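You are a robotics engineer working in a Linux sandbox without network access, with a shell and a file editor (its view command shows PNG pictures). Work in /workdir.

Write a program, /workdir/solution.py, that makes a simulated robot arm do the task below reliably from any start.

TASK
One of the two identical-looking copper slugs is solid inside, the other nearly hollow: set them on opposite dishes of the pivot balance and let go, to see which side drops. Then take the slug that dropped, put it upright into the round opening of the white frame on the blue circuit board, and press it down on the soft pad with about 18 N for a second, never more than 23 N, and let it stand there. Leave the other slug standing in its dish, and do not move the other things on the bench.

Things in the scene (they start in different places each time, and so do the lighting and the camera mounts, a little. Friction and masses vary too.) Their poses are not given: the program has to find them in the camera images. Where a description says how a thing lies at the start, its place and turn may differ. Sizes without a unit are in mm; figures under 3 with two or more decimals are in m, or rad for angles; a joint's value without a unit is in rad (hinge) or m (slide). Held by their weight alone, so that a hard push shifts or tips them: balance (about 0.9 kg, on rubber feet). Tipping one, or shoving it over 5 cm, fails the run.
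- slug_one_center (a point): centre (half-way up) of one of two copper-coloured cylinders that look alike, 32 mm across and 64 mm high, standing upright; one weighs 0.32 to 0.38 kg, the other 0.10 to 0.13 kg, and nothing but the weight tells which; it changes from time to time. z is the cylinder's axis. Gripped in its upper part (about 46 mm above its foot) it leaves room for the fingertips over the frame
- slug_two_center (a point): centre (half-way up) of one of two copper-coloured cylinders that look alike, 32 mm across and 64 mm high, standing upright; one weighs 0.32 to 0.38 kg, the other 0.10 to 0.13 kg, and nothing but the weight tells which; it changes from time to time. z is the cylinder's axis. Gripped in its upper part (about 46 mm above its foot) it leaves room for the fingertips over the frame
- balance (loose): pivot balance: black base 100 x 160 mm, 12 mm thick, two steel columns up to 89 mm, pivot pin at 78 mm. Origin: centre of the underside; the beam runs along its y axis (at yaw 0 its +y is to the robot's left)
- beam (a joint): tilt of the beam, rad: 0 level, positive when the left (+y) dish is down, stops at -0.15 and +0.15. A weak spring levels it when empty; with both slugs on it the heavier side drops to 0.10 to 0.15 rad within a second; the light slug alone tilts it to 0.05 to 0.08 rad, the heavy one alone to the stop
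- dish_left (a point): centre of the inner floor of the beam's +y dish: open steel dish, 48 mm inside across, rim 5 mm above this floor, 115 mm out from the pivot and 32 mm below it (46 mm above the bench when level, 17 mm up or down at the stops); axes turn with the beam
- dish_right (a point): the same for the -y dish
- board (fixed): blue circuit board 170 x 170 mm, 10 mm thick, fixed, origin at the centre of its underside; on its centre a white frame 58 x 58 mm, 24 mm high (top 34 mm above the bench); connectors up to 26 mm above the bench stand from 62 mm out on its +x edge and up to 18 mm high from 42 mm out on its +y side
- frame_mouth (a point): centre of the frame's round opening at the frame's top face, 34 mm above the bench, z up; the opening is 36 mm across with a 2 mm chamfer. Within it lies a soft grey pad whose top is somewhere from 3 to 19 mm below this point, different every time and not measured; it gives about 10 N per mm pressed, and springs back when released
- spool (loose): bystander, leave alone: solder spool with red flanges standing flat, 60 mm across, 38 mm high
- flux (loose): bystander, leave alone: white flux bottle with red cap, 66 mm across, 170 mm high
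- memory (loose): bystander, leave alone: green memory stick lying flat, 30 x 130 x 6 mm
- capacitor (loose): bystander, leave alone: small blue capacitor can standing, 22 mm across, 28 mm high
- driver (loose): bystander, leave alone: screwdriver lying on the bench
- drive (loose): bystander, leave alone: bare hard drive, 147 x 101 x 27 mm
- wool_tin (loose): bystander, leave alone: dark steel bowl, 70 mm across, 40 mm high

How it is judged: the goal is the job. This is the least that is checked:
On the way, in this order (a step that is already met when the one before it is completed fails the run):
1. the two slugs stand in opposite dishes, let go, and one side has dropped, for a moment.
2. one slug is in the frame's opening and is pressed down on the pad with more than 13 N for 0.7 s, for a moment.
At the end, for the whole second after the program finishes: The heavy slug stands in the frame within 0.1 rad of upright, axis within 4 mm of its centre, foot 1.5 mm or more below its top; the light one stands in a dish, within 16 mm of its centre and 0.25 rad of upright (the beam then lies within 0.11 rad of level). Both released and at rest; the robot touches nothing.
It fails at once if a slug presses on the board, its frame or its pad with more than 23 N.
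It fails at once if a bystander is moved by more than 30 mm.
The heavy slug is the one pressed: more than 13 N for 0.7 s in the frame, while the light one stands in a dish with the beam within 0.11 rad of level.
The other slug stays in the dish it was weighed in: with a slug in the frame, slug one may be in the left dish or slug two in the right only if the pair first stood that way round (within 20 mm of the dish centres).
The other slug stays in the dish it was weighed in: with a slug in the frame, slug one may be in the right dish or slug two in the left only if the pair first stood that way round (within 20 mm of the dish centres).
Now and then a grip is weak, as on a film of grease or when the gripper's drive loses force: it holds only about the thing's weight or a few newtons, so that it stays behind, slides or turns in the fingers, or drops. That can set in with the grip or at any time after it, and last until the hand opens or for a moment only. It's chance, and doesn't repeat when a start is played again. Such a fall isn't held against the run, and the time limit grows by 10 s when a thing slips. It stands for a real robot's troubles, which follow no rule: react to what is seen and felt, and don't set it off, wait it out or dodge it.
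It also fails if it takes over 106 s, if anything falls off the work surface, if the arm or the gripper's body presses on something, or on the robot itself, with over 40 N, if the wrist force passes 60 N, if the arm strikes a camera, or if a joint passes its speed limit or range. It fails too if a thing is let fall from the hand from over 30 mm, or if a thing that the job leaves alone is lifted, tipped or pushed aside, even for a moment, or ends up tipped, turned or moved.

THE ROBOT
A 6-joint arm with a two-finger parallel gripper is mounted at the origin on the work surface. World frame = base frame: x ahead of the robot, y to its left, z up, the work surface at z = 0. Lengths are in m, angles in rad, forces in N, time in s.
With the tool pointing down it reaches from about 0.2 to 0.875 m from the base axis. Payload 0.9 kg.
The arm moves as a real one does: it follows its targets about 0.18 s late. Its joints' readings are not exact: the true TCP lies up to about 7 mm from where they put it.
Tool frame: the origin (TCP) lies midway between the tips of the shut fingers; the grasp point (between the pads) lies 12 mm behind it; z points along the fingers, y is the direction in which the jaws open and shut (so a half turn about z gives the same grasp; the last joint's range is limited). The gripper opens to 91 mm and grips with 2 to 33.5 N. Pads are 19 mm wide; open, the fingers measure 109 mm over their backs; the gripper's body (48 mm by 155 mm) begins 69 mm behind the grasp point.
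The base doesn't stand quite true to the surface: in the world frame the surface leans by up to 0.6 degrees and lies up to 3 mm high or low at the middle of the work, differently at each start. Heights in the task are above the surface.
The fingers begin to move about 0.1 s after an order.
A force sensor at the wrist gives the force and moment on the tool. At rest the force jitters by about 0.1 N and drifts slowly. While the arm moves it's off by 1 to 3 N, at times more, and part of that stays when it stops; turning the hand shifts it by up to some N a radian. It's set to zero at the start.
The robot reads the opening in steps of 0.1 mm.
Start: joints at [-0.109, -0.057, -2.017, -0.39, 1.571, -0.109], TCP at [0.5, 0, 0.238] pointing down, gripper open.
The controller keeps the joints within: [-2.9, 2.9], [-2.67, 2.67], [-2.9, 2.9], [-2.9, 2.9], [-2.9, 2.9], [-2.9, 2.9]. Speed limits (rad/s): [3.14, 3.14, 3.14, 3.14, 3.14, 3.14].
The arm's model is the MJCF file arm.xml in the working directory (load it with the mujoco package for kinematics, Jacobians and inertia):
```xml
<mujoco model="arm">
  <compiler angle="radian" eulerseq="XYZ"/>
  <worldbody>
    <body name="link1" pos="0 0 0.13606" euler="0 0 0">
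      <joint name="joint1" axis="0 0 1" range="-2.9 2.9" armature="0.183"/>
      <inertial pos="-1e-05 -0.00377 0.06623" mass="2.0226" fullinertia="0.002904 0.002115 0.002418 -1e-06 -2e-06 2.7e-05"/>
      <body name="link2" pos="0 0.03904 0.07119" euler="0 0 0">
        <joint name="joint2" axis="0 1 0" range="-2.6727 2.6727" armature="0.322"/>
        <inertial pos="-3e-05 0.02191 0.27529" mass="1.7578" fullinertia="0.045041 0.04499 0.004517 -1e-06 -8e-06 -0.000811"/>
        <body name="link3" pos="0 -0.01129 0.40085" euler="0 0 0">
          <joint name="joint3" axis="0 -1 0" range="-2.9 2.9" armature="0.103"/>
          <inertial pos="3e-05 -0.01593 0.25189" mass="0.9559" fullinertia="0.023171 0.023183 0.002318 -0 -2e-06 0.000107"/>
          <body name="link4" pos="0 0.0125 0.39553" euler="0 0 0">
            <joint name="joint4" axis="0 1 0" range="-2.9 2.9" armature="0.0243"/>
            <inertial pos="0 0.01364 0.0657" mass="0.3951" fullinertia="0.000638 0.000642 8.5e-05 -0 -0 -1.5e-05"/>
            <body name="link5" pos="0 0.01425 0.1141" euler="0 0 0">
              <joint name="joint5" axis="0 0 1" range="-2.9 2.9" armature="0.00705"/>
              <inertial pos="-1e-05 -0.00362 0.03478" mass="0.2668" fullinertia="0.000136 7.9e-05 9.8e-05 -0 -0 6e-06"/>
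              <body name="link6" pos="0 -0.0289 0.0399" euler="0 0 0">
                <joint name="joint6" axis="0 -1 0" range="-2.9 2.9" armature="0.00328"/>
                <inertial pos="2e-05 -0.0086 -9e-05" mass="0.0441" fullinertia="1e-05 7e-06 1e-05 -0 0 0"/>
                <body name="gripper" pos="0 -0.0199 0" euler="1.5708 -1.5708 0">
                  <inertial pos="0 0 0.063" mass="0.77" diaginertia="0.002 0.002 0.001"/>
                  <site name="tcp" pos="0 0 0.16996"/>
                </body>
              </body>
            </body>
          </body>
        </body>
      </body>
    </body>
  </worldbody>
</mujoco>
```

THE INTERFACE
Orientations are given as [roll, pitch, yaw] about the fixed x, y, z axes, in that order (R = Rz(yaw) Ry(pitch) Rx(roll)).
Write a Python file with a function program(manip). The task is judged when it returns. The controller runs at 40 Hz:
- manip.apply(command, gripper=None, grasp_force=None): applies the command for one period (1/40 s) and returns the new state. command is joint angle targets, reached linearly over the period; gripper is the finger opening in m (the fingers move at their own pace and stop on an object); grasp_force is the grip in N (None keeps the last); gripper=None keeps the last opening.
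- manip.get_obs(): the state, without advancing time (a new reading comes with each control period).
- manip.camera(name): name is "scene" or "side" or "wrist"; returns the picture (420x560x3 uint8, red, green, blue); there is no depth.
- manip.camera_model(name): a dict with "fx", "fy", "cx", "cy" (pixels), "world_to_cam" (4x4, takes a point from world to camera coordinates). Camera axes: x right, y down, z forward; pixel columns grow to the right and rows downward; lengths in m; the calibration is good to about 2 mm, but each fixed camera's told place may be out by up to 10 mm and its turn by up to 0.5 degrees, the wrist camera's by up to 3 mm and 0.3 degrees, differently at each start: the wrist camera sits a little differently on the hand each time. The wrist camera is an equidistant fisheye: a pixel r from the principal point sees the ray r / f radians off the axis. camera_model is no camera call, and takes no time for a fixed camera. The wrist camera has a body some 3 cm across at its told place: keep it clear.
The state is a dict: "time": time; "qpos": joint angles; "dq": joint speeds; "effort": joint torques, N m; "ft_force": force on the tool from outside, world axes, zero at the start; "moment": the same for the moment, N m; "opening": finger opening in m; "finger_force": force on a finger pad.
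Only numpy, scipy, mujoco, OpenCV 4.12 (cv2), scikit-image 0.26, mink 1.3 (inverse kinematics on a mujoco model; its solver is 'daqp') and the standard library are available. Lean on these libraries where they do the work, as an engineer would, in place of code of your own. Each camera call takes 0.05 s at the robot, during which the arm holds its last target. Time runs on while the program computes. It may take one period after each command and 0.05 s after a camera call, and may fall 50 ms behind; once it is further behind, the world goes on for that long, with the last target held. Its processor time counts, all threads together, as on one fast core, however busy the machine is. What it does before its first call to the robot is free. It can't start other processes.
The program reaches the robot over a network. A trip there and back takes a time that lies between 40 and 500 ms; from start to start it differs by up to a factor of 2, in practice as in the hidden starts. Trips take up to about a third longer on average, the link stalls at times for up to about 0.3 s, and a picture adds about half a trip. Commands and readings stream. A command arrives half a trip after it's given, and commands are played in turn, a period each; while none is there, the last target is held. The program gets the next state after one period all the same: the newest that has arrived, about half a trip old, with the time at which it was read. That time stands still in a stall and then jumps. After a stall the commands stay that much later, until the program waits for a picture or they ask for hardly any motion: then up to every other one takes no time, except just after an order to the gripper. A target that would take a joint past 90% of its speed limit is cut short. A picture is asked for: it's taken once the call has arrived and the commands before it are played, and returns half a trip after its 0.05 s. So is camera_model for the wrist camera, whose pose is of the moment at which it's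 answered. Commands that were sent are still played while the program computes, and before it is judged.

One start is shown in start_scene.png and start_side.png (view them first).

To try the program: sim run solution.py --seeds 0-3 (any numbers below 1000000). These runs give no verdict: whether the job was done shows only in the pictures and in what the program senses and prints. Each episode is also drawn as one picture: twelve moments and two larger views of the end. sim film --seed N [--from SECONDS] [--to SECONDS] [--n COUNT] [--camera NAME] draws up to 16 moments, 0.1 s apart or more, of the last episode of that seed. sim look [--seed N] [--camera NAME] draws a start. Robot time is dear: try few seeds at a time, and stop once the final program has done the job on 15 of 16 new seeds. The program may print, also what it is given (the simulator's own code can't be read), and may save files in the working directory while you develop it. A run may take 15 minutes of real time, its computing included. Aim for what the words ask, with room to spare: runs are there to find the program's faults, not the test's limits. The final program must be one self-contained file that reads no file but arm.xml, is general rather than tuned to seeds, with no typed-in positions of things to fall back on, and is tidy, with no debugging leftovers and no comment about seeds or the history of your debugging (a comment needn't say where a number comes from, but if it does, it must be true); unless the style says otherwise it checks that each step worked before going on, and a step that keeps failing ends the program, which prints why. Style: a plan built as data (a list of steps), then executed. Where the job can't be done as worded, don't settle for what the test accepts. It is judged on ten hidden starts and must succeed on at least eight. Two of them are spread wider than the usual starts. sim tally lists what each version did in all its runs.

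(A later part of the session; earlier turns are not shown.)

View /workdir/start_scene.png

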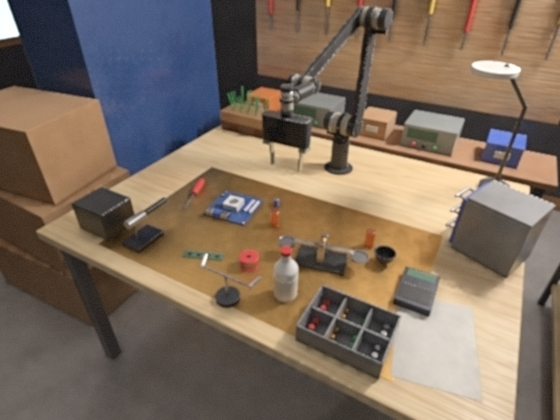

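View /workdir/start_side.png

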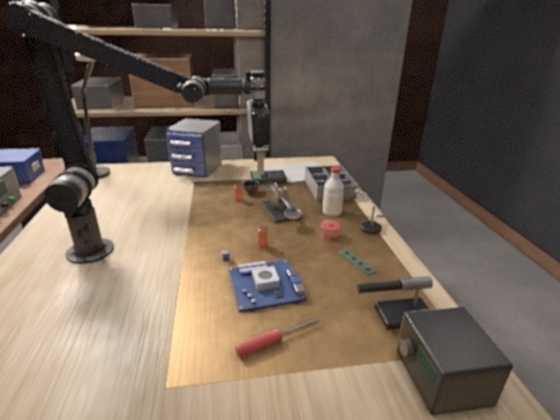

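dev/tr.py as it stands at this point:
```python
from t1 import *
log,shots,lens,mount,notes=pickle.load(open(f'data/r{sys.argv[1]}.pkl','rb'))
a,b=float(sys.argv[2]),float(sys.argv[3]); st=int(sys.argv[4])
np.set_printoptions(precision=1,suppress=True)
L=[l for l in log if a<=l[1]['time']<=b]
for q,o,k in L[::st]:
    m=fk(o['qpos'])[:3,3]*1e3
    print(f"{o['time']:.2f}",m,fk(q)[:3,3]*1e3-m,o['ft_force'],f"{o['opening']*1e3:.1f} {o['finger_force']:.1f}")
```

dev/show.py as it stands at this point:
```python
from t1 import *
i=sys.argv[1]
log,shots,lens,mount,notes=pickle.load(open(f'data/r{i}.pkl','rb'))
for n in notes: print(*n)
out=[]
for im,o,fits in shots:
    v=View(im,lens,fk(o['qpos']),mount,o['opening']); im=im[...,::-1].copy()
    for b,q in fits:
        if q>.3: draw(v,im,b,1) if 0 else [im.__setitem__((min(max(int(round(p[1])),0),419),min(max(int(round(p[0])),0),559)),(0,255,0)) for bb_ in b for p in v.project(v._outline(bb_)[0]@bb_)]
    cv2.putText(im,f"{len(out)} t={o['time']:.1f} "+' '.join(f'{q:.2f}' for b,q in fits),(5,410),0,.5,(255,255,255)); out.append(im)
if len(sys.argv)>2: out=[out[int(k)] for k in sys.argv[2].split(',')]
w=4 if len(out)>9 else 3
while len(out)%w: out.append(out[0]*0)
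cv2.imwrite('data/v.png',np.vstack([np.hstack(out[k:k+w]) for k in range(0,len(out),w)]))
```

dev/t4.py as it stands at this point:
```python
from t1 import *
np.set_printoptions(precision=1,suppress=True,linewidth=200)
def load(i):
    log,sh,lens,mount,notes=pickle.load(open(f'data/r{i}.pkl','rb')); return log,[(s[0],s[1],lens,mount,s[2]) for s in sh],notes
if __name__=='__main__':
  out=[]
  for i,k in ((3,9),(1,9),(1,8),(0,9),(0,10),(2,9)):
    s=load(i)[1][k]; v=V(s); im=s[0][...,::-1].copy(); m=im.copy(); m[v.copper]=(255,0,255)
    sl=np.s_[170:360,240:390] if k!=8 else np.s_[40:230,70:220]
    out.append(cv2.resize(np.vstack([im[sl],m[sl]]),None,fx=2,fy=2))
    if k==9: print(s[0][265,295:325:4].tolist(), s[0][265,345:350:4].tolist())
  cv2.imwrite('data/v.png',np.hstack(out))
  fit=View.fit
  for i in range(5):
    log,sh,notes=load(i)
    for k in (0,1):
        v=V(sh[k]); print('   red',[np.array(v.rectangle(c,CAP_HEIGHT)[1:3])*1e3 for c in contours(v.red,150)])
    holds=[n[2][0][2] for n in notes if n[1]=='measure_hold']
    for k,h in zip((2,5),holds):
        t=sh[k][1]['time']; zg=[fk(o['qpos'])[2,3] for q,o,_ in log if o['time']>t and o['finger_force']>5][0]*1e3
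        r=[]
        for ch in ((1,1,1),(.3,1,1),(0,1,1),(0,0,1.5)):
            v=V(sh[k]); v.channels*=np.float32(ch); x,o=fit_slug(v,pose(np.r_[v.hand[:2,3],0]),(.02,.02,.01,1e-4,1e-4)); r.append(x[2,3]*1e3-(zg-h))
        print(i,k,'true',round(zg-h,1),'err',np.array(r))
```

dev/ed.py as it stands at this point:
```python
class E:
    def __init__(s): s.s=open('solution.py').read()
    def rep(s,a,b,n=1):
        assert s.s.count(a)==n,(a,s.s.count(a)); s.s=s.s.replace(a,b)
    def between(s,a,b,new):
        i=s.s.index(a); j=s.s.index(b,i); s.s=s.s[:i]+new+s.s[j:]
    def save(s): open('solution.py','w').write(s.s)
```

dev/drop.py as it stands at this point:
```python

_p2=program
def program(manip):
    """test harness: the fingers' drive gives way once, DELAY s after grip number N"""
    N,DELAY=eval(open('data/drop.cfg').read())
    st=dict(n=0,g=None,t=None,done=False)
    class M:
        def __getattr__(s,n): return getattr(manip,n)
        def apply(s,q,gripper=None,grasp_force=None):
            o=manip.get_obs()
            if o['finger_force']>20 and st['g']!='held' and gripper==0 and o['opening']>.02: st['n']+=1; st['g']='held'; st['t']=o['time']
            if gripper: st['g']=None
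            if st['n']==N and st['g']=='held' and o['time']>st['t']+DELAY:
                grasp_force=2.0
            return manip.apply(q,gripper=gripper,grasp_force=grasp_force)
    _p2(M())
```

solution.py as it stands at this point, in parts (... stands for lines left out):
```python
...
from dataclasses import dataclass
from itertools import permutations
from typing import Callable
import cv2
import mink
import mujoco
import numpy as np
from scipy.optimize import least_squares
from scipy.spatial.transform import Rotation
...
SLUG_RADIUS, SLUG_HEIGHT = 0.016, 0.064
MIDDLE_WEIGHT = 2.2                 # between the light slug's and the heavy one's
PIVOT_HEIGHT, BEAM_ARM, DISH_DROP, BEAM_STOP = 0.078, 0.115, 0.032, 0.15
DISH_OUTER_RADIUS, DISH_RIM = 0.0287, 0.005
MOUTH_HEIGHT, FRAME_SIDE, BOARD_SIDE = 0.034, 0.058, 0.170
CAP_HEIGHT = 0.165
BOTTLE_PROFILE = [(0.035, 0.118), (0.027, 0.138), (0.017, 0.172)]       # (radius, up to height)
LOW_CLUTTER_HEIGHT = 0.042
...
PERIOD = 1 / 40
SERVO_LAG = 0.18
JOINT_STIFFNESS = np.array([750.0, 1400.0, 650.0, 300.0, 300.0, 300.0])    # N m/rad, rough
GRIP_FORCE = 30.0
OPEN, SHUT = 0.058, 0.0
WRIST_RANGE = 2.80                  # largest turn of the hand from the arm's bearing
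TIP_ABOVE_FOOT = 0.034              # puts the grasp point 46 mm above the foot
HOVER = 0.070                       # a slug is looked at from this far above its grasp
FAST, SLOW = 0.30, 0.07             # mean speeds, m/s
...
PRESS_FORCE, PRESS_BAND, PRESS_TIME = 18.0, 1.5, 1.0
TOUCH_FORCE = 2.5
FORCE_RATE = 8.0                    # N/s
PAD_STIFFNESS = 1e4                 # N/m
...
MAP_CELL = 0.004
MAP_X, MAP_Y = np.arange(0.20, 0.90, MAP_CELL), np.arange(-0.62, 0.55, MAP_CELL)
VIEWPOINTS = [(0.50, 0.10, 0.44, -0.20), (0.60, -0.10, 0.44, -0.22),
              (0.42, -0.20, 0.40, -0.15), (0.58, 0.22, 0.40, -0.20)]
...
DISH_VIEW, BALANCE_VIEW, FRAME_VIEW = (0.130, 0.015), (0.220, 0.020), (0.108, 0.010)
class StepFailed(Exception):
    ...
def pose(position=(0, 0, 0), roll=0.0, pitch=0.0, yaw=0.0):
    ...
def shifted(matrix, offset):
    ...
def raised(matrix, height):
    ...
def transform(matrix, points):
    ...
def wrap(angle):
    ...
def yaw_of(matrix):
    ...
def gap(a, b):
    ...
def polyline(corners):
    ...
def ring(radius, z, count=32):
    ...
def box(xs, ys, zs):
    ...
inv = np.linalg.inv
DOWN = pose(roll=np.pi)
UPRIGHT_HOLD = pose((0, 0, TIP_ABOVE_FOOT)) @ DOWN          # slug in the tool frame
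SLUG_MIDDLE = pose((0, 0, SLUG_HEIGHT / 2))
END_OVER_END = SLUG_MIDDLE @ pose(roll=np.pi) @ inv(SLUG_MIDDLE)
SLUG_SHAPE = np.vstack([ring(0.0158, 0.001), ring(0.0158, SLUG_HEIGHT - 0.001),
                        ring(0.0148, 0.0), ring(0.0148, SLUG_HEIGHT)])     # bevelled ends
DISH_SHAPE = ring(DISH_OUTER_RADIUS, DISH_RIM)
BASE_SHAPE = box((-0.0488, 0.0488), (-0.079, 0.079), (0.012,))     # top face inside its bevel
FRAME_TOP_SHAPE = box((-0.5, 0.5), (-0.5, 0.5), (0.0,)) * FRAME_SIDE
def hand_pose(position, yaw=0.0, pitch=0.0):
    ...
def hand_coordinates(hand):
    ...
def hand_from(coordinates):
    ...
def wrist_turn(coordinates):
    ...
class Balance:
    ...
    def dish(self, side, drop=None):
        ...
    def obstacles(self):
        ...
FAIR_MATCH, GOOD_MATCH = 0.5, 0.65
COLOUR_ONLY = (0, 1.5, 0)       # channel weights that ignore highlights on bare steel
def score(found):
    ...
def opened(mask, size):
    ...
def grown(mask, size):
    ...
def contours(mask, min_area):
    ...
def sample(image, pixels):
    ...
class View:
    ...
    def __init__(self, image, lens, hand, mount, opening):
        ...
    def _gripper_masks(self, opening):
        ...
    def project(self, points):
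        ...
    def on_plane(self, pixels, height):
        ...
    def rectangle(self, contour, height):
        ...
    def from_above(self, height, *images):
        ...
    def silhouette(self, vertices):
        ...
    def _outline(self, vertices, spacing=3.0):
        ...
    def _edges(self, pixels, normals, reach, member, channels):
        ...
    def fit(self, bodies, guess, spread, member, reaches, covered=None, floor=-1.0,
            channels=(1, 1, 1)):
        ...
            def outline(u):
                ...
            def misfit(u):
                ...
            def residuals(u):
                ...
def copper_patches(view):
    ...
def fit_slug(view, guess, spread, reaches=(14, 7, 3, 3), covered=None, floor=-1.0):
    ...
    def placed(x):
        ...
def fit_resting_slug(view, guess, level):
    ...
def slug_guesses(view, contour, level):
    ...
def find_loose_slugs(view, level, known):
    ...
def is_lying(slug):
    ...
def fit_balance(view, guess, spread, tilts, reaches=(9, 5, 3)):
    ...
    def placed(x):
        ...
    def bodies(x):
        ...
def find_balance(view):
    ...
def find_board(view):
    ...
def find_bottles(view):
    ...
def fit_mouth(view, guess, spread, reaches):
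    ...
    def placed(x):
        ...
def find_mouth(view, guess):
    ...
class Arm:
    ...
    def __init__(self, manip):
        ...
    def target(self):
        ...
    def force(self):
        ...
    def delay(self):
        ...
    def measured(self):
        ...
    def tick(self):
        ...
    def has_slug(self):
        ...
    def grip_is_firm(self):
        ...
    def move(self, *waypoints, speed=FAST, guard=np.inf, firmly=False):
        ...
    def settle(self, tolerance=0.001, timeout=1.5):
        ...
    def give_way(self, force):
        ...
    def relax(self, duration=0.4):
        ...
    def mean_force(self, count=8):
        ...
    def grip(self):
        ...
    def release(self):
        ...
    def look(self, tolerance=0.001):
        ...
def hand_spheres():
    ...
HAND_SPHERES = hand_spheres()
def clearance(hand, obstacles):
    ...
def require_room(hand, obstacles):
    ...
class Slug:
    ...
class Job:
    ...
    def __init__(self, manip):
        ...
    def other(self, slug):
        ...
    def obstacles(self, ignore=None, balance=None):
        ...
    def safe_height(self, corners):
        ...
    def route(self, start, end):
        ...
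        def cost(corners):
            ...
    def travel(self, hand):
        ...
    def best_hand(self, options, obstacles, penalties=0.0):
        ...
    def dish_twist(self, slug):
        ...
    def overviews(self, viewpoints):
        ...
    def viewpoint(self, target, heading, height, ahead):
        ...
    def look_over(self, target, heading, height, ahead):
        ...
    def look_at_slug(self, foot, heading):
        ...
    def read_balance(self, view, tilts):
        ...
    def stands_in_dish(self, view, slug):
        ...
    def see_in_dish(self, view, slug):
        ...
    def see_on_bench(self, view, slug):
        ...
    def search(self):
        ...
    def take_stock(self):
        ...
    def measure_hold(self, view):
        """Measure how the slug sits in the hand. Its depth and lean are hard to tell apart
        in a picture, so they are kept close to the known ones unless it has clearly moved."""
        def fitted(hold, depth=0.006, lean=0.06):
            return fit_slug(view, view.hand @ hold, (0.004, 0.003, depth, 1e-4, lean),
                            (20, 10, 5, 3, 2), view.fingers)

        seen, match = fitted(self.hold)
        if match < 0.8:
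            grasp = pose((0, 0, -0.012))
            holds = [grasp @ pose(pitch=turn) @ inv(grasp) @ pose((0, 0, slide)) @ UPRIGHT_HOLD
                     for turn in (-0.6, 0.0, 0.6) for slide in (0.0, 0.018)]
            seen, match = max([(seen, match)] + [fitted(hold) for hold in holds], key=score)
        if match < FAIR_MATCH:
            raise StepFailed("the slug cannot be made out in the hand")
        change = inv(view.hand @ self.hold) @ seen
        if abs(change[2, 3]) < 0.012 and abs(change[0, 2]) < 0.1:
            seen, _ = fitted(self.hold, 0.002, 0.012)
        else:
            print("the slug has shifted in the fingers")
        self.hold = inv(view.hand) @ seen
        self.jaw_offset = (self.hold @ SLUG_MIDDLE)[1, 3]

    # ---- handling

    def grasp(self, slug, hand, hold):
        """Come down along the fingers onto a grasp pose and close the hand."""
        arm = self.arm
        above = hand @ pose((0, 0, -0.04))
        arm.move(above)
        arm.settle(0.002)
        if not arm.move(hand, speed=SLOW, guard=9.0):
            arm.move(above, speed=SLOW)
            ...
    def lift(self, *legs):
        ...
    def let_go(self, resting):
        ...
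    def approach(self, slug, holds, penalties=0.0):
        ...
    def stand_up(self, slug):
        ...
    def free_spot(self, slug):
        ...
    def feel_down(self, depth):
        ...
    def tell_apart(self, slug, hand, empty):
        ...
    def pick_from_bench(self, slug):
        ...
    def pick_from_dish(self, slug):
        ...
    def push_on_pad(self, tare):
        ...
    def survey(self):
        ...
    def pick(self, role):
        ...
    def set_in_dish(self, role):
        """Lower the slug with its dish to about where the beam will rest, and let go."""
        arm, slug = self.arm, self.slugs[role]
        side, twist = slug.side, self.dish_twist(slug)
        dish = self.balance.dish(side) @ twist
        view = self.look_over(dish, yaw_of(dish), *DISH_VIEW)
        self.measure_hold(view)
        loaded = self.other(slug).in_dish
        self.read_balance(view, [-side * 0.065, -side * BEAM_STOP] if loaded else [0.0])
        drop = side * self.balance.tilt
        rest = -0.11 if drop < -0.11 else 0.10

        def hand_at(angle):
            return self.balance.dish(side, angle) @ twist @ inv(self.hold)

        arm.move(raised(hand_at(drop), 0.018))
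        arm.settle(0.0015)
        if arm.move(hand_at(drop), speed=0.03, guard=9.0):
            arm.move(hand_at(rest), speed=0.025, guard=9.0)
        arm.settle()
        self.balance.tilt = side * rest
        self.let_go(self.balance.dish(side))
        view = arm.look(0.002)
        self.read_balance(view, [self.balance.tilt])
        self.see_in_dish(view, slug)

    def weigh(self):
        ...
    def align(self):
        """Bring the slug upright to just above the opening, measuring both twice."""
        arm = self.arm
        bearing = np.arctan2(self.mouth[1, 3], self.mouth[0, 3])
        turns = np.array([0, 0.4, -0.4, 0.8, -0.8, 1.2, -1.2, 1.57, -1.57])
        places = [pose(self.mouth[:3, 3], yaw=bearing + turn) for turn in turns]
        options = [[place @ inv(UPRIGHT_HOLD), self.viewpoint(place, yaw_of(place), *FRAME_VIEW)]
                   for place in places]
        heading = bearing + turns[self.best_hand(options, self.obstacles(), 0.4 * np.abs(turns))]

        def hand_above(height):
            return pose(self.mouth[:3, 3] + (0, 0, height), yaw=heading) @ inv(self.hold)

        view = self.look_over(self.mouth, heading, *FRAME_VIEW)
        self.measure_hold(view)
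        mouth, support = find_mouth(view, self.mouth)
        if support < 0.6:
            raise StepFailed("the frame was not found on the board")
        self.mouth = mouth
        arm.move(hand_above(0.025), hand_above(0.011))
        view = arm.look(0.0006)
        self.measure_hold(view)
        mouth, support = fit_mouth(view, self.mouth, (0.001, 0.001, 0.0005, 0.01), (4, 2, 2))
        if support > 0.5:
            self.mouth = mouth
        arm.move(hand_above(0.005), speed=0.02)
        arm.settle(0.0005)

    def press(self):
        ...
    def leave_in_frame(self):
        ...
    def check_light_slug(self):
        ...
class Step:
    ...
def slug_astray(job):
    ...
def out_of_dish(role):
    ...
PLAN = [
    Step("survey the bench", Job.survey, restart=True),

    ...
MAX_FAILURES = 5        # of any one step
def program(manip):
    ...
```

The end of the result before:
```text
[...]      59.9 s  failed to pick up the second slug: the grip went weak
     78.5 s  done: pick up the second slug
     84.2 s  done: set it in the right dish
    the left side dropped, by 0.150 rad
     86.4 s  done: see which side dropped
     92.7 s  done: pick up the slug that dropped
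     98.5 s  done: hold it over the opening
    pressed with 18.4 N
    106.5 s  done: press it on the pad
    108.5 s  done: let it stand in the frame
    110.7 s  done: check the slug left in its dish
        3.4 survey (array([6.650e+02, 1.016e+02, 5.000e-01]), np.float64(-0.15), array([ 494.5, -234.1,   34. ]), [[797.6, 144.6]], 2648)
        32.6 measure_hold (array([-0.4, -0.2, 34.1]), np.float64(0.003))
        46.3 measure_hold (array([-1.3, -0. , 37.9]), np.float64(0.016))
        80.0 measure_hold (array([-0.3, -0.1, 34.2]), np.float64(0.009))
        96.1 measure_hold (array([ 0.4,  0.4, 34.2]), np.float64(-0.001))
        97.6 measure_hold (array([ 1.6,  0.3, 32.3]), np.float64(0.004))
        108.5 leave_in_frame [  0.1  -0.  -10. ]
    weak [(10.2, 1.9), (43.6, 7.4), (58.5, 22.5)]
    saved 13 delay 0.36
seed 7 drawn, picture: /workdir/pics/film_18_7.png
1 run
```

```bash
cd /workdir; python dev/tr.py 13 43.3 50.5 6; python dev/show.py 13 8,9,10,11,12,13 | sed -n 6,16p; sim film --seed 7 --from 47 --to 50.5 --n 12 --camera wrist
```

View /workdir/data/v.png

```text
43.31 [516.2 -17.1 104.3] [ 6.7 -2.6  1.2] [-2.3 -4.8 -1.1] 32.1 30.0
43.36 [516.7 -17.3 104.8] [12.7 -4.9  2. ] [-2.4 -4.4 -1.2] 32.1 30.0
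43.60 [520.8 -18.9 106.4] [17.5 -6.8  2. ] [-1.8 -4.6 -1.8] 30.7 7.4
43.76 [521.9 -19.3 106.2] [ 27.4 -10.6   4.2] [-1.4 -4.1 -1.2] 30.7 7.2
43.90 [524.4 -20.3 106.2] [ 37.5 -14.5   6.4] [-1.5 -4.8 -1.6] 30.7 7.2
44.05 [530.7 -22.7 107.3] [ 44.9 -17.4   7.8] [-1.4 -4.  -1.6] 30.7 7.2
44.21 [540.2 -26.4 109.1] [ 49.8 -19.3   8.6] [-0.7 -3.4 -2. ] 30.7 7.2
44.36 [551.3 -30.7 111.1] [ 52.8 -20.5   9.2] [-0.8 -3.  -0.7] 30.7 7.2
44.50 [563.3 -35.3 113.3] [ 54.2 -21.    9.4] [-0.5 -2.2 -0.8] 30.7 7.2
44.65 [576.9 -40.6 115.7] [ 52.5 -20.4   9.1] [ 0.1 -1.1 -0.8] 30.7 7.2
44.80 [591.1 -46.  118.3] [ 48.4 -18.8   8.4] [-0.2 -0.  -1.3] 30.7 7.2
44.95 [605.  -51.4 120.8] [ 42.3 -16.4   7.3] [-1.9  0.3 -1.5] 30.7 7.2
45.11 [618.8 -56.8 123.3] [ 34.1 -13.2   5.8] [-1.1  0.9 -1.2] 30.7 7.2
45.25 [629.8 -61.1 125.3] [ 26.3 -10.2   4.4] [-1.8  1.7 -0.5] 30.7 7.2
45.40 [639.6 -64.9 127. ] [17.9 -6.9  2.9] [-2.7  2.  -0.9] 30.7 7.2
45.56 [647.5 -68.  128.5] [10.2 -3.9  1.5] [-3.6  0.6 -1.6] 30.7 7.2
45.69 [652.3 -69.8 129.3] [ 5.4 -2.1  0.7] [-3.3  0.8 -1.2] 30.7 7.2
45.86 [655.8 -71.2 129.9] [ 1.9 -0.7  0.1] [-3.6  1.3 -0.8] 30.7 7.2
46.38 [657.7 -71.9 130. ] [ 0.   0.1 -0. ] [-4.   1.5 -1.3] 30.7 7.2
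46.55 [657.7 -71.9 130. ] [-2.5 15.9 -3.3] [-4.   1.3 -1.5] 30.7 7.2
46.70 [657.7 -72.  130. ] [ -7.9  50.  -10.4] [-4.   1.2 -1.3] 30.7 7.2
46.85 [656.4 -64.7 127.7] [ -8.6  55.  -10.6] [-4.2  1.  -0.6] 30.7 7.1
47.00 [652.4 -35.8 121. ] [-4.5 26.1 -4. ] [-4.3  0.8 -1.4] 30.7 7.3
47.15 [649.4 -14.5 117.4] [-1.6  4.8 -0.4] [-4.1  2.6 -1.1] 30.7 30.0
47.30 [648.3 -10.4 116.6] [-0.4  0.7  0.4] [-4.   1.8 -0.9] 30.7 30.0
47.45 [648.1 -10.2 116.8] [-0.2  0.5 -2.6] [-3.8  1.5 -1.3] 30.7 30.0
47.60 [648.  -10.2 116.9] [ -0.1   0.5 -10.3] [-3.7  1.6 -1.5] 30.7 30.0
47.75 [648.3 -10.1 116.6] [ -0.4   0.4 -16.4] [-3.9  1.7 -0.3] 30.7 30.0
47.90 [648.6  -9.9 111.4] [ -0.7   0.2 -12.4] [-6.   2.   2.1] 30.7 30.0
48.04 [648.6  -9.7 104.9] [-0.8 -0.4 -8.5] [-5.5  1.8  2.9] 30.7 30.0
48.20 [648.7  -9.6 101.2] [-0.9 -0.6 -4.8] [-5.8  1.8  3.6] 30.7 30.0
48.35 [648.6  -9.7  98.7] [-0.8 -0.4 -2.3] [-4.8  1.8  3.5] 30.7 30.0
48.50 [648.4 -11.1  97.5] [-0.6  1.  -1. ] [-4.7  1.8  3.8] 30.7 30.0
48.64 [648.3 -11.1  97.2] [-0.5  1.  -0.7] [-4.2  1.4  4. ] 30.7 30.0
48.79 [648.3 -11.1  97.1] [-0.5  1.  -0.6] [-3.8  1.3  4.2] 30.7 30.0
48.95 [648.3 -11.1  97. ] [-0.5  1.  -0.5] [-3.3  1.3  4.3] 30.7 30.0
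49.08 [647.4 -11.6  95.9] [0.4 1.4 0.5] [-3.8  1.  -0.1] 33.1 0.0
49.25 [645.6  -7.7  92.9] [ 2.2 -2.4  3.5] [-3.8  1.8 -0.4] 54.9 0.0
49.40 [645.6  -7.7  92.9] [ 2.2 -2.   8.4] [-3.7  1.7 -0.4] 57.9 0.0
49.55 [645.6  -7.7  92.9] [ 2.5 -0.1 29.2] [-3.7  1.7 -0.3] 58.0 0.0
49.69 [644.5  -7.8  93.7] [ 4.1  2.5 55.3] [-3.9  1.8 -1.3] 58.0 0.0
49.83 [646.   -7.6 108.7] [ 2.7  3.8 55.8] [-3.9  1.4 -0.8] 58.0 0.0
50.00 [647.8  -5.7 136.3] [ 0.9  2.  29.8] [-3.4  1.6  0.1] 58.0 0.0
50.14 [648.5  -4.1 155.1] [ 0.2  0.4 11. ] [-4.   1.2  0.4] 58.0 0.0
50.29 [648.5  -3.6 163.1] [ 0.2 -0.1  3. ] [-3.8  1.9  0.2] 58.0 0.0
32.6 read_balance (array([666. , 103.4,   1.8]), np.float64(0.02))
37.1 read_balance (array([666. , 103.3,   0.9]), np.float64(0.164))
37.1 see_in_dish (1, array([-1.2, -0.3, -3.3]))
39.4 see_on_bench (array([516. , -17. ,   0.3]), np.False_)
46.3 measure_hold (array([-1.3, -0. , 37.9]), np.float64(0.016))
46.3 read_balance (array([664.2, 101.6,  -0. ]), np.float64(0.133))
50.7 read_balance (array([664.8, 101.9,   0.3]), np.float64(0.147))
55.4 see_on_bench (array([ 623.1, -160.4,   16.2]), np.True_)
62.1 see_on_bench (array([ 623.2, -161.4,   15.6]), np.True_)
75.2 see_on_bench (array([520.4, -21.1,  -0.2]), np.False_)
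80.0 measure_hold (array([-0.3, -0.1, 34.2]), np.float64(0.009))
picture: /workdir/pics/part_1_7.png
```

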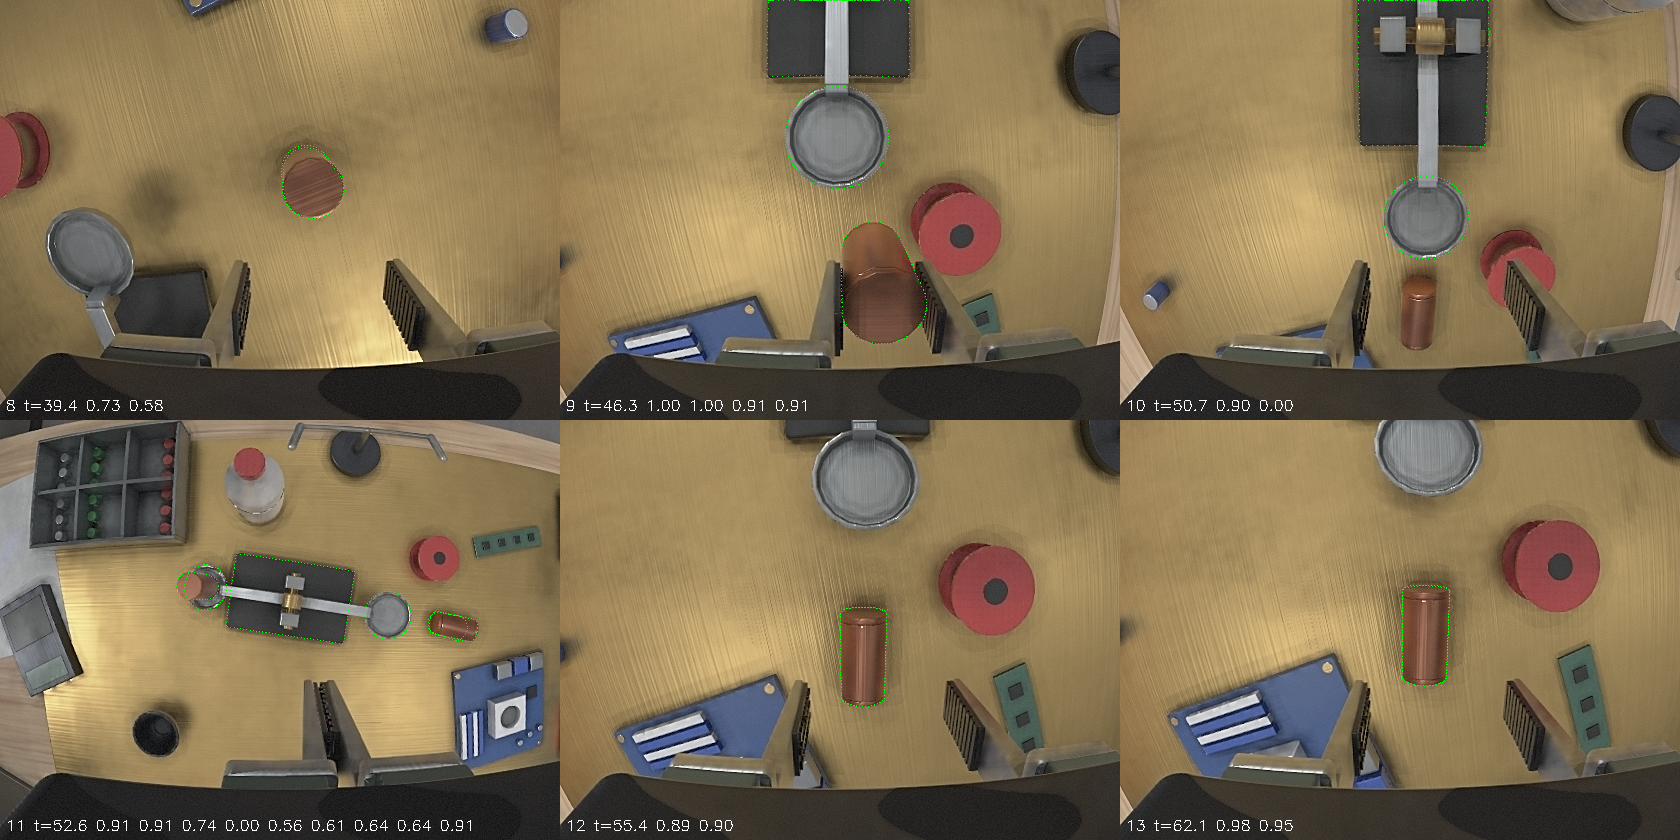

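View /workdir/pics/part_1_7.png

```bash
cd /workdir; cat > dev/t10.py <<'EOF'
from t4 import *
import glob
np.set_printoptions(precision=1,suppress=True,linewidth=220)
for i in range(int(sys.argv[1]),len(glob.glob('data/r*.pkl'))):
    log,sh,notes=load(i); T=np.array([o['time'] for q,o,k in log]); F=np.array([o['ft_force'][2] for q,o,k in log]); G=np.array([k['gripper'] or 0 for q,o,k in log]); W=np.array([o['opening'] for q,o,k in log])
    r=[]
    for j in range(1,len(log)):
        if G[j]>0 and G[j-1]==0 and W[j]>.02:
            c=j-1
            while G[c]==0: c-=1
            look=max([s[1] for s in sh if s[1]['time']<T[j]],key=lambda o:o['time'])
            l=np.searchsorted(T,look['time'])
            r.append(f"empty {F[c-3:c+3].mean():.1f} hang {F[l-5:l+3].mean():.1f} rel {F[j-3:j+3].mean():.1f} after {F[j+10:j+16].mean():.1f}")
    print(i,' | '.join(r[:2]))
EOF
python dev/t10.py 0
```

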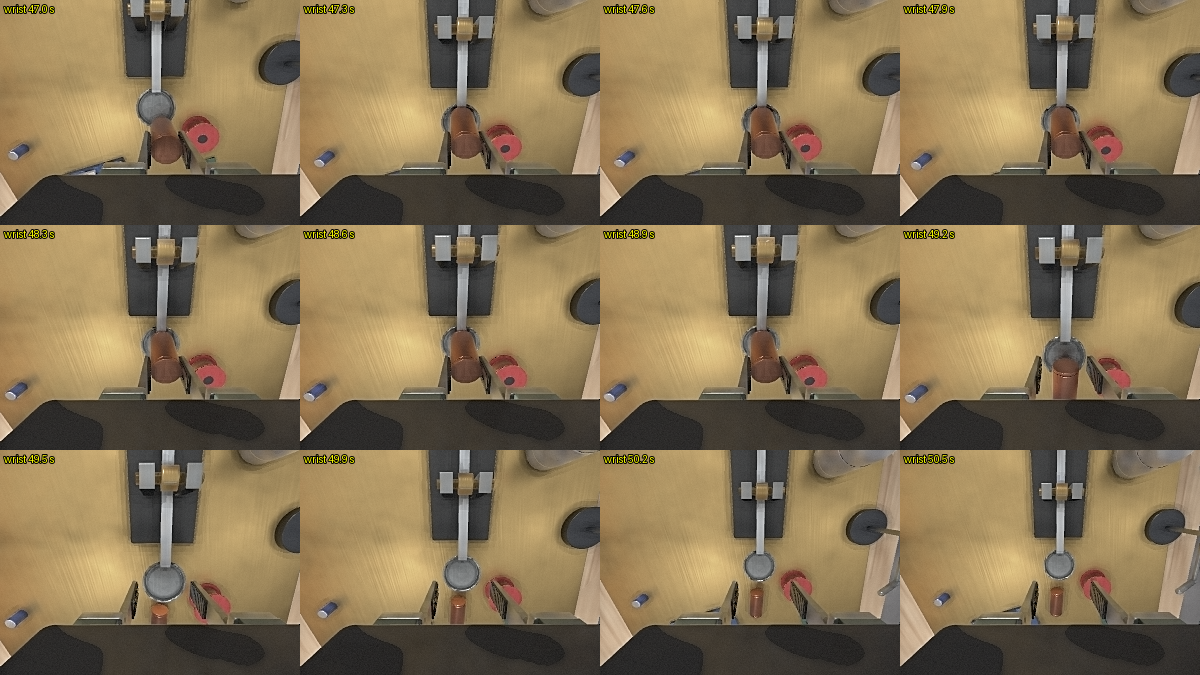

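```text
0 empty 0.2 hang -3.6 rel -1.8 after 0.7 | empty 0.0 hang -0.9 rel 0.5 after -0.1
1 empty -0.2 hang -3.8 rel -2.0 after -0.6 | empty 0.1 hang -1.0 rel 0.9 after 0.8
2 empty -0.4 hang -4.0 rel -0.5 after -0.1 | empty -0.3 hang -1.6 rel 0.7 after -0.2
3 empty -0.0 hang -3.4 rel -1.4 after -0.1 | empty -0.0 hang -1.1 rel 0.7 after -0.1
4 empty -0.1 hang -3.6 rel -2.0 after -0.2 | empty -0.0 hang -1.1 rel 0.4 after 0.2
5 empty -0.3 hang -3.7 rel -2.5 after -0.6 | empty -0.2 hang -1.1 rel 1.0 after 0.9
6 empty -0.3 hang -3.8 rel 0.6 after -0.2 | empty 0.0 hang -1.2 rel 1.0 after 0.7
7 
8 
9 empty -0.1 hang -1.3 rel -0.4 after -0.5 | empty -0.1 hang -3.6 rel -1.3 after -0.5
10 empty 0.1 hang -4.0 rel -1.6 after 0.0 | empty 0.2 hang -1.0 rel 0.3 after 0.0
11 empty 0.3 hang -1.0 rel 1.2 after 0.6 | empty 0.2 hang -3.6 rel -0.6 after -0.1
12 empty 0.2 hang -0.9 rel 0.4 after 0.3 | empty 0.1 hang -3.2 rel -0.6 after -0.0
13 empty 6.5 hang -0.3 rel 0.6 after 2.6 | empty -0.1 hang -3.7 rel -1.9 after -0.4
```

```bash
cd /workdir; python - <<'EOF'
import sys; sys.path.insert(0,'dev')
from ed import E
e=E()
e.rep('''unless it has clearly moved."""''','''unless it has clearly moved.
        Returns whether it has."""''')
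e.rep('''        if abs(change[2, 3]) < 0.012 and abs(change[0, 2]) < 0.1:
            seen, _ = fitted(self.hold, 0.002, 0.012)
        else:
            print("the slug has shifted in the fingers")
''','''        moved = abs(change[2, 3]) > 0.012 or abs(change[0, 2]) > 0.1
        if moved:
            print("the slug has shifted in the fingers")
        else:
            seen, _ = fitted(self.hold, 0.002, 0.012)
''')
e.rep('''        self.jaw_offset = (self.hold @ SLUG_MIDDLE)[1, 3]
''','''        self.jaw_offset = (self.hold @ SLUG_MIDDLE)[1, 3]
        return moved

    def hold_above(self, place, height):
        """Bring the slug above a place, and see that it has not moved in the hand on the way."""
        for _ in range(3):
            self.arm.move(raised(place, height) @ inv(self.hold))
            view = self.arm.look()
            if not self.measure_hold(view):
                return view
        raise StepFailed("the slug keeps moving in the fingers")
''')
e.between("        drop = side * self.balance.tilt\n","        self.balance.tilt = side * rest",'''        outweighed = side * self.balance.tilt < -0.11       # the other dish is at its stop
        rest = -0.11 if outweighed else 0.10
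        dish = self.balance.dish(side) @ twist
        upright = pose(dish[:3, 3], yaw=yaw_of(dish))
        self.hold_above(upright, 0.022)
        hanging = arm.mean_force(4)
        if arm.move(raised(upright, 0.002) @ inv(self.hold), speed=0.03, guard=9.0):
            arm.move(self.balance.dish(side, rest) @ twist @ inv(self.hold), speed=0.025, guard=9.0)
        arm.settle()
        if outweighed and (arm.mean_force(4) - hanging)[2] > 3.8:
            arm.move(raised(arm.target, 0.03), speed=0.03)
            raise StepFailed("the beam is pushed far enough to throw the slug off")
''')
e.between("        def hand_above(height):","        view = self.look_over(self.mouth",'''        def place():
            return pose(self.mouth[:3, 3], yaw=heading)

''')
e.rep('''        arm.move(hand_above(0.025), hand_above(0.011))
        view = arm.look(0.0006)
        self.measure_hold(view)
''','''        arm.move(raised(place(), 0.025) @ inv(self.hold))
        view = self.hold_above(place(), 0.012)
''')
e.rep("arm.move(hand_above(0.005), speed=0.02)","arm.move(raised(place(), 0.005) @ inv(self.hold), speed=0.02)")
e.save()
EOF
cat > dev/drop.py <<'EOF'

_p2=program
def program(manip):
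    """test harness: the fingers' drive gives way once, DELAY s after grip number N (DELAY<0: when pressing)"""
    N,DELAY,FORCE=eval(open('data/drop.cfg').read())
    st=dict(n=0,g=None,t=None,on=False,done=False)
    class M:
        def __getattr__(s,n): return getattr(manip,n)
        def apply(s,q,gripper=None,grasp_force=None):
            o=manip.get_obs()
            if o['finger_force']>20 and st['g']!='held' and gripper==0 and o['opening']>.02: st['n']+=1; st['g']='held'; st['t']=o['time']
            if gripper:
                st['g']=None
                if st['on']: st['done']=True
            if not st['done'] and st['g']=='held' and (st['n']==N and o['time']>st['t']+DELAY if DELAY>0 else o['ft_force'][2]>7): st['on']=True
            if st['on'] and not st['done']: grasp_force=FORCE
            return manip.apply(q,gripper=gripper,grasp_force=grasp_force)
    _p2(M())
EOF
python dev/mk.py dev/drop.py; echo "(3,-1,3.0)" > data/drop.cfg;  sim run dev/run.py --seeds 9-10
```

```text
seed 9: ran (64.11 s, 0.35 s of it while the program computed)
  peaks (forces smoothed over 0.04 s; joint_speed as a share of its limit): {'wrist_N': 14.88, 'joint_speed': 0.71}
  printed:
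      3.1 s  done: survey the bench
      8.7 s  done: pick up the first slug
     15.6 s  done: set it in the left dish
     21.1 s  failed to pick up the second slug: the grip went weak
     25.3 s  done: pick up the second slug
    the slug has shifted in the fingers
     34.5 s  done: set it in the right dish
    the right side dropped, by 0.133 rad
     36.7 s  done: see which side dropped
     42.6 s  done: pick up the slug that dropped
     47.2 s  done: hold it over the opening
    the slug slid while being pressed: gripping it anew
    pressed with 18.1 N
     58.5 s  done: press it on the pad
     60.3 s  done: let it stand in the frame
     62.7 s  done: check the slug left in its dish
        3.1 survey (array([663.8, 167.1,  -5.5]), np.float64(0.13), array([ 481.1, -329.5,   34. ]), [[793.7, 156.0]], 2699)
        11.0 measure_hold (array([-1. ,  1.9, 33.2]), np.float64(0.007))
        12.2 measure_hold (array([-1.2,  2. , 33.9]), np.float64(0.002))
        28.5 measure_hold (array([ 0.1,  1.9, 37.3]), np.float64(0.004))
        29.7 measure_hold (array([ 0.8,  2.4, 44.2]), np.float64(-0.098))
        30.6 measure_hold (array([ 0.5,  2.7, 45. ]), np.float64(-0.105))
        45.0 measure_hold (array([ 0.5,  2. , 31.8]), np.float64(0.006))
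        46.5 measure_hold (array([ 0.8,  1.6, 31.9]), np.float64(0.008))
        60.3 leave_in_frame [ -1.7   2.3 -12.3]
    weak [(19.8, 22.4), (25.1, 24.9), (52.3, 2.9)]
    saved 15 delay 0.31
seed 10: ran (61.51 s, 0.36 s of it while the program computed)
  peaks (forces smoothed over 0.04 s; joint_speed as a share of its limit): {'wrist_N': 14.19, 'joint_speed': 0.7}
  printed:
      3.3 s  done: survey the bench
      9.0 s  done: pick up the first slug
     15.8 s  done: set it in the left dish
     20.9 s  done: pick up the second slug
     28.7 s  done: set it in the right dish
    the left side dropped, by 0.149 rad
     30.9 s  done: see which side dropped
     36.6 s  done: pick up the slug that dropped
     41.7 s  done: hold it over the opening
    the slug slid while being pressed: gripping it anew
    pressed with 18.0 N
     56.1 s  done: press it on the pad
     58.1 s  done: let it stand in the frame
     60.0 s  done: check the slug left in its dish
        3.3 survey (array([678.2,  28.3,  -5.2]), np.float64(-0.18), array([ 587.5, -262.5,   34. ]), [[791.8, 128.8]], 2671)
        10.7 measure_hold (array([-1.6, -1.4, 34. ]), np.float64(0.012))
        12.0 measure_hold (array([-1.2, -1.5, 33.5]), np.float64(0.011))
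        24.1 measure_hold (array([-0.5, -1.1, 33.2]), np.float64(-0.003))
        25.3 measure_hold (array([-0. , -1.2, 32.8]), np.float64(-0.004))
        39.6 measure_hold (array([ 0.5, -0.9, 34.3]), np.float64(0.008))
        41.0 measure_hold (array([ 0.8, -1.2, 34.8]), np.float64(-0.003))
        58.1 leave_in_frame [ -2.8   1.3 -15.4]
    weak [(36.4, 22.5), (49.8, 3.0)]
    saved 14 delay 0.35
seed 9 drawn, picture: /workdir/pics/film_20_9.png
seed 10 drawn, picture: /workdir/pics/film_20_10.png
2 run
```

```bash
cd /workdir; python dev/tr.py 14 47.5 57 10; sim film --seed 10 --from 11.5 --to 15 --n 6 --camera side;  python dev/show.py 14 3,4,5,11,12,14 >/dev/null
```

View /workdir/data/v.png

View /workdir/pics/film_20_10.png

```text
47.52 [ 584.8 -266.4   50.2] [-0.   0.  -1.3] [ 0.3  1.1 -3.5] 30.6 30.0
47.77 [ 584.8 -266.4   49.3] [-0.  -0.  -1.3] [ 0.2  1.  -3.5] 30.6 30.0
48.01 [ 584.8 -266.4   48.3] [-0.  -0.  -1.3] [-0.   0.9 -3.4] 30.6 30.0
48.27 [ 584.8 -266.4   47.4] [-0.  -0.  -1.3] [ 0.2  1.1 -3.5] 30.6 30.0
48.52 [ 584.8 -266.4   46.4] [-0.  -0.  -1.3] [ 0.2  1.  -3.5] 30.6 30.0
48.77 [ 585.1 -266.5   46. ] [-0.3  0.1 -1.3] [-0.9  1.3 -1.4] 30.6 30.0
49.02 [ 585.3 -266.6   45.7] [-1.4  0.7 -2.6] [-2.1  2.2  0.8] 30.6 30.0
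49.26 [ 585.3 -266.6   45.4] [-2.8  1.5 -4.2] [-2.5  2.1  3.9] 30.6 30.0
49.52 [ 585.2 -266.6   45.1] [-4.1  2.2 -5.8] [-1.8  1.8  6.8] 30.6 30.0
49.77 [ 584.8 -266.4   44.2] [-4.8  2.6 -6.6] [0.8 0.2 3.9] 30.9 3.0
50.01 [ 581.8 -265.1   39.8] [-4.6  2.6 -6.1] [1.6 0.4 3.9] 30.9 3.0
50.27 [ 579.  -263.8   36.2] [ 3.3 -1.5  4.4] [1.8 0.1 3.5] 30.7 3.0
50.52 [ 579.  -263.8   36. ] [ 3.4 -1.5  4.6] [0.9 1.  2. ] 30.7 3.0
50.77 [ 580.7 -263.4   37.3] [ 1.7 -1.9  3.2] [ 0.6  0.5 -0. ] 44.2 0.0
51.02 [ 582.4 -264.    39.7] [ 0.  -1.3  6.5] [ 0.2  0.6 -0. ] 57.9 0.0
51.27 [ 582.3 -265.2   43.2] [ 0.1 -0.1  6.8] [ 0.2  0.7 -0.2] 58.0 0.0
51.52 [ 582.5 -265.5   49.5] [-0.1  0.2  0.5] [0.4 1.  0.2] 58.0 0.0
51.76 [ 582.3 -265.4   49.8] [0.1 0.1 0.1] [0.3 1.2 0.2] 57.0 0.0
52.02 [ 582.4 -265.3   49.9] [0. 0. 0.] [0.3 1.  0.3] 30.6 30.0
52.27 [ 582.4 -265.3   49.9] [-0.5  0.3 -0.9] [0.5 0.9 0.2] 30.6 30.0
52.52 [ 582.3 -265.3   49.9] [-1.4  0.8 -2.4] [0.6 0.8 0.3] 30.6 30.0
52.77 [ 582.3 -265.3   49.9] [-2.2  1.3 -3.8] [1.2 0.6 0.4] 30.6 30.0
53.01 [ 582.3 -265.3   49.6] [-2.9  1.8 -4.9] [1.9 0.3 2.9] 30.6 30.0
53.27 [ 582.2 -265.3   49.2] [-3.4  2.3 -5.6] [2.6 0.3 7.1] 30.6 30.0
53.51 [ 582.2 -265.3   49. ] [-4.   2.9 -6.7] [2.2 0.4 8.7] 30.6 30.0
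53.77 [ 582.3 -265.3   48.8] [-4.6  3.4 -7.7] [ 1.4  0.7 10.2] 30.6 30.0
54.02 [ 582.3 -265.3   48.6] [-5.2  3.8 -8.5] [ 0.7  1.  11.9] 30.6 30.0
54.27 [ 582.3 -265.3   48.5] [-5.6  4.  -8.9] [ 0.8  1.  12.9] 30.6 30.0
54.52 [ 582.3 -265.3   48.4] [-5.7  4.1 -9.1] [ 0.8  0.8 13.6] 30.6 30.0
54.76 [ 582.3 -265.3   48.4] [-5.8  4.1 -9.2] [ 0.7  0.8 14.1] 30.6 30.0
55.02 [ 582.3 -265.3   48.3] [-5.8  4.1 -9.2] [ 0.8  0.9 14.2] 30.6 30.0
55.26 [ 582.3 -265.3   48.3] [-5.6  3.8 -8.6] [ 0.7  0.9 14.3] 30.6 30.0
55.51 [ 582.3 -265.3   48.3] [-0.  0. -0.] [ 0.5  1.  14.2] 30.6 30.0
55.77 [ 582.4 -265.4   48.9] [-0.1  0.   1.5] [-1.2  1.6  9.4] 30.6 30.0
56.02 [ 582.3 -265.3   49.3] [-0.  0.  1.] [0.4 0.8 5.5] 30.6 30.0
56.27 [ 582.2 -265.3   49.5] [ 0.1 -0.   0.8] [ 2.5 -0.2  3.4] 30.6 30.0
56.52 [ 580.9 -264.1   48.3] [ 1.4 -1.2  2.1] [0.1 0.8 0.1] 37.6 0.0
56.76 [ 580.6 -264.4   48.3] [ 1.7 -0.9  5. ] [0.2 0.9 0. ] 57.6 0.0
picture: /workdir/pics/part_2_10.png
```

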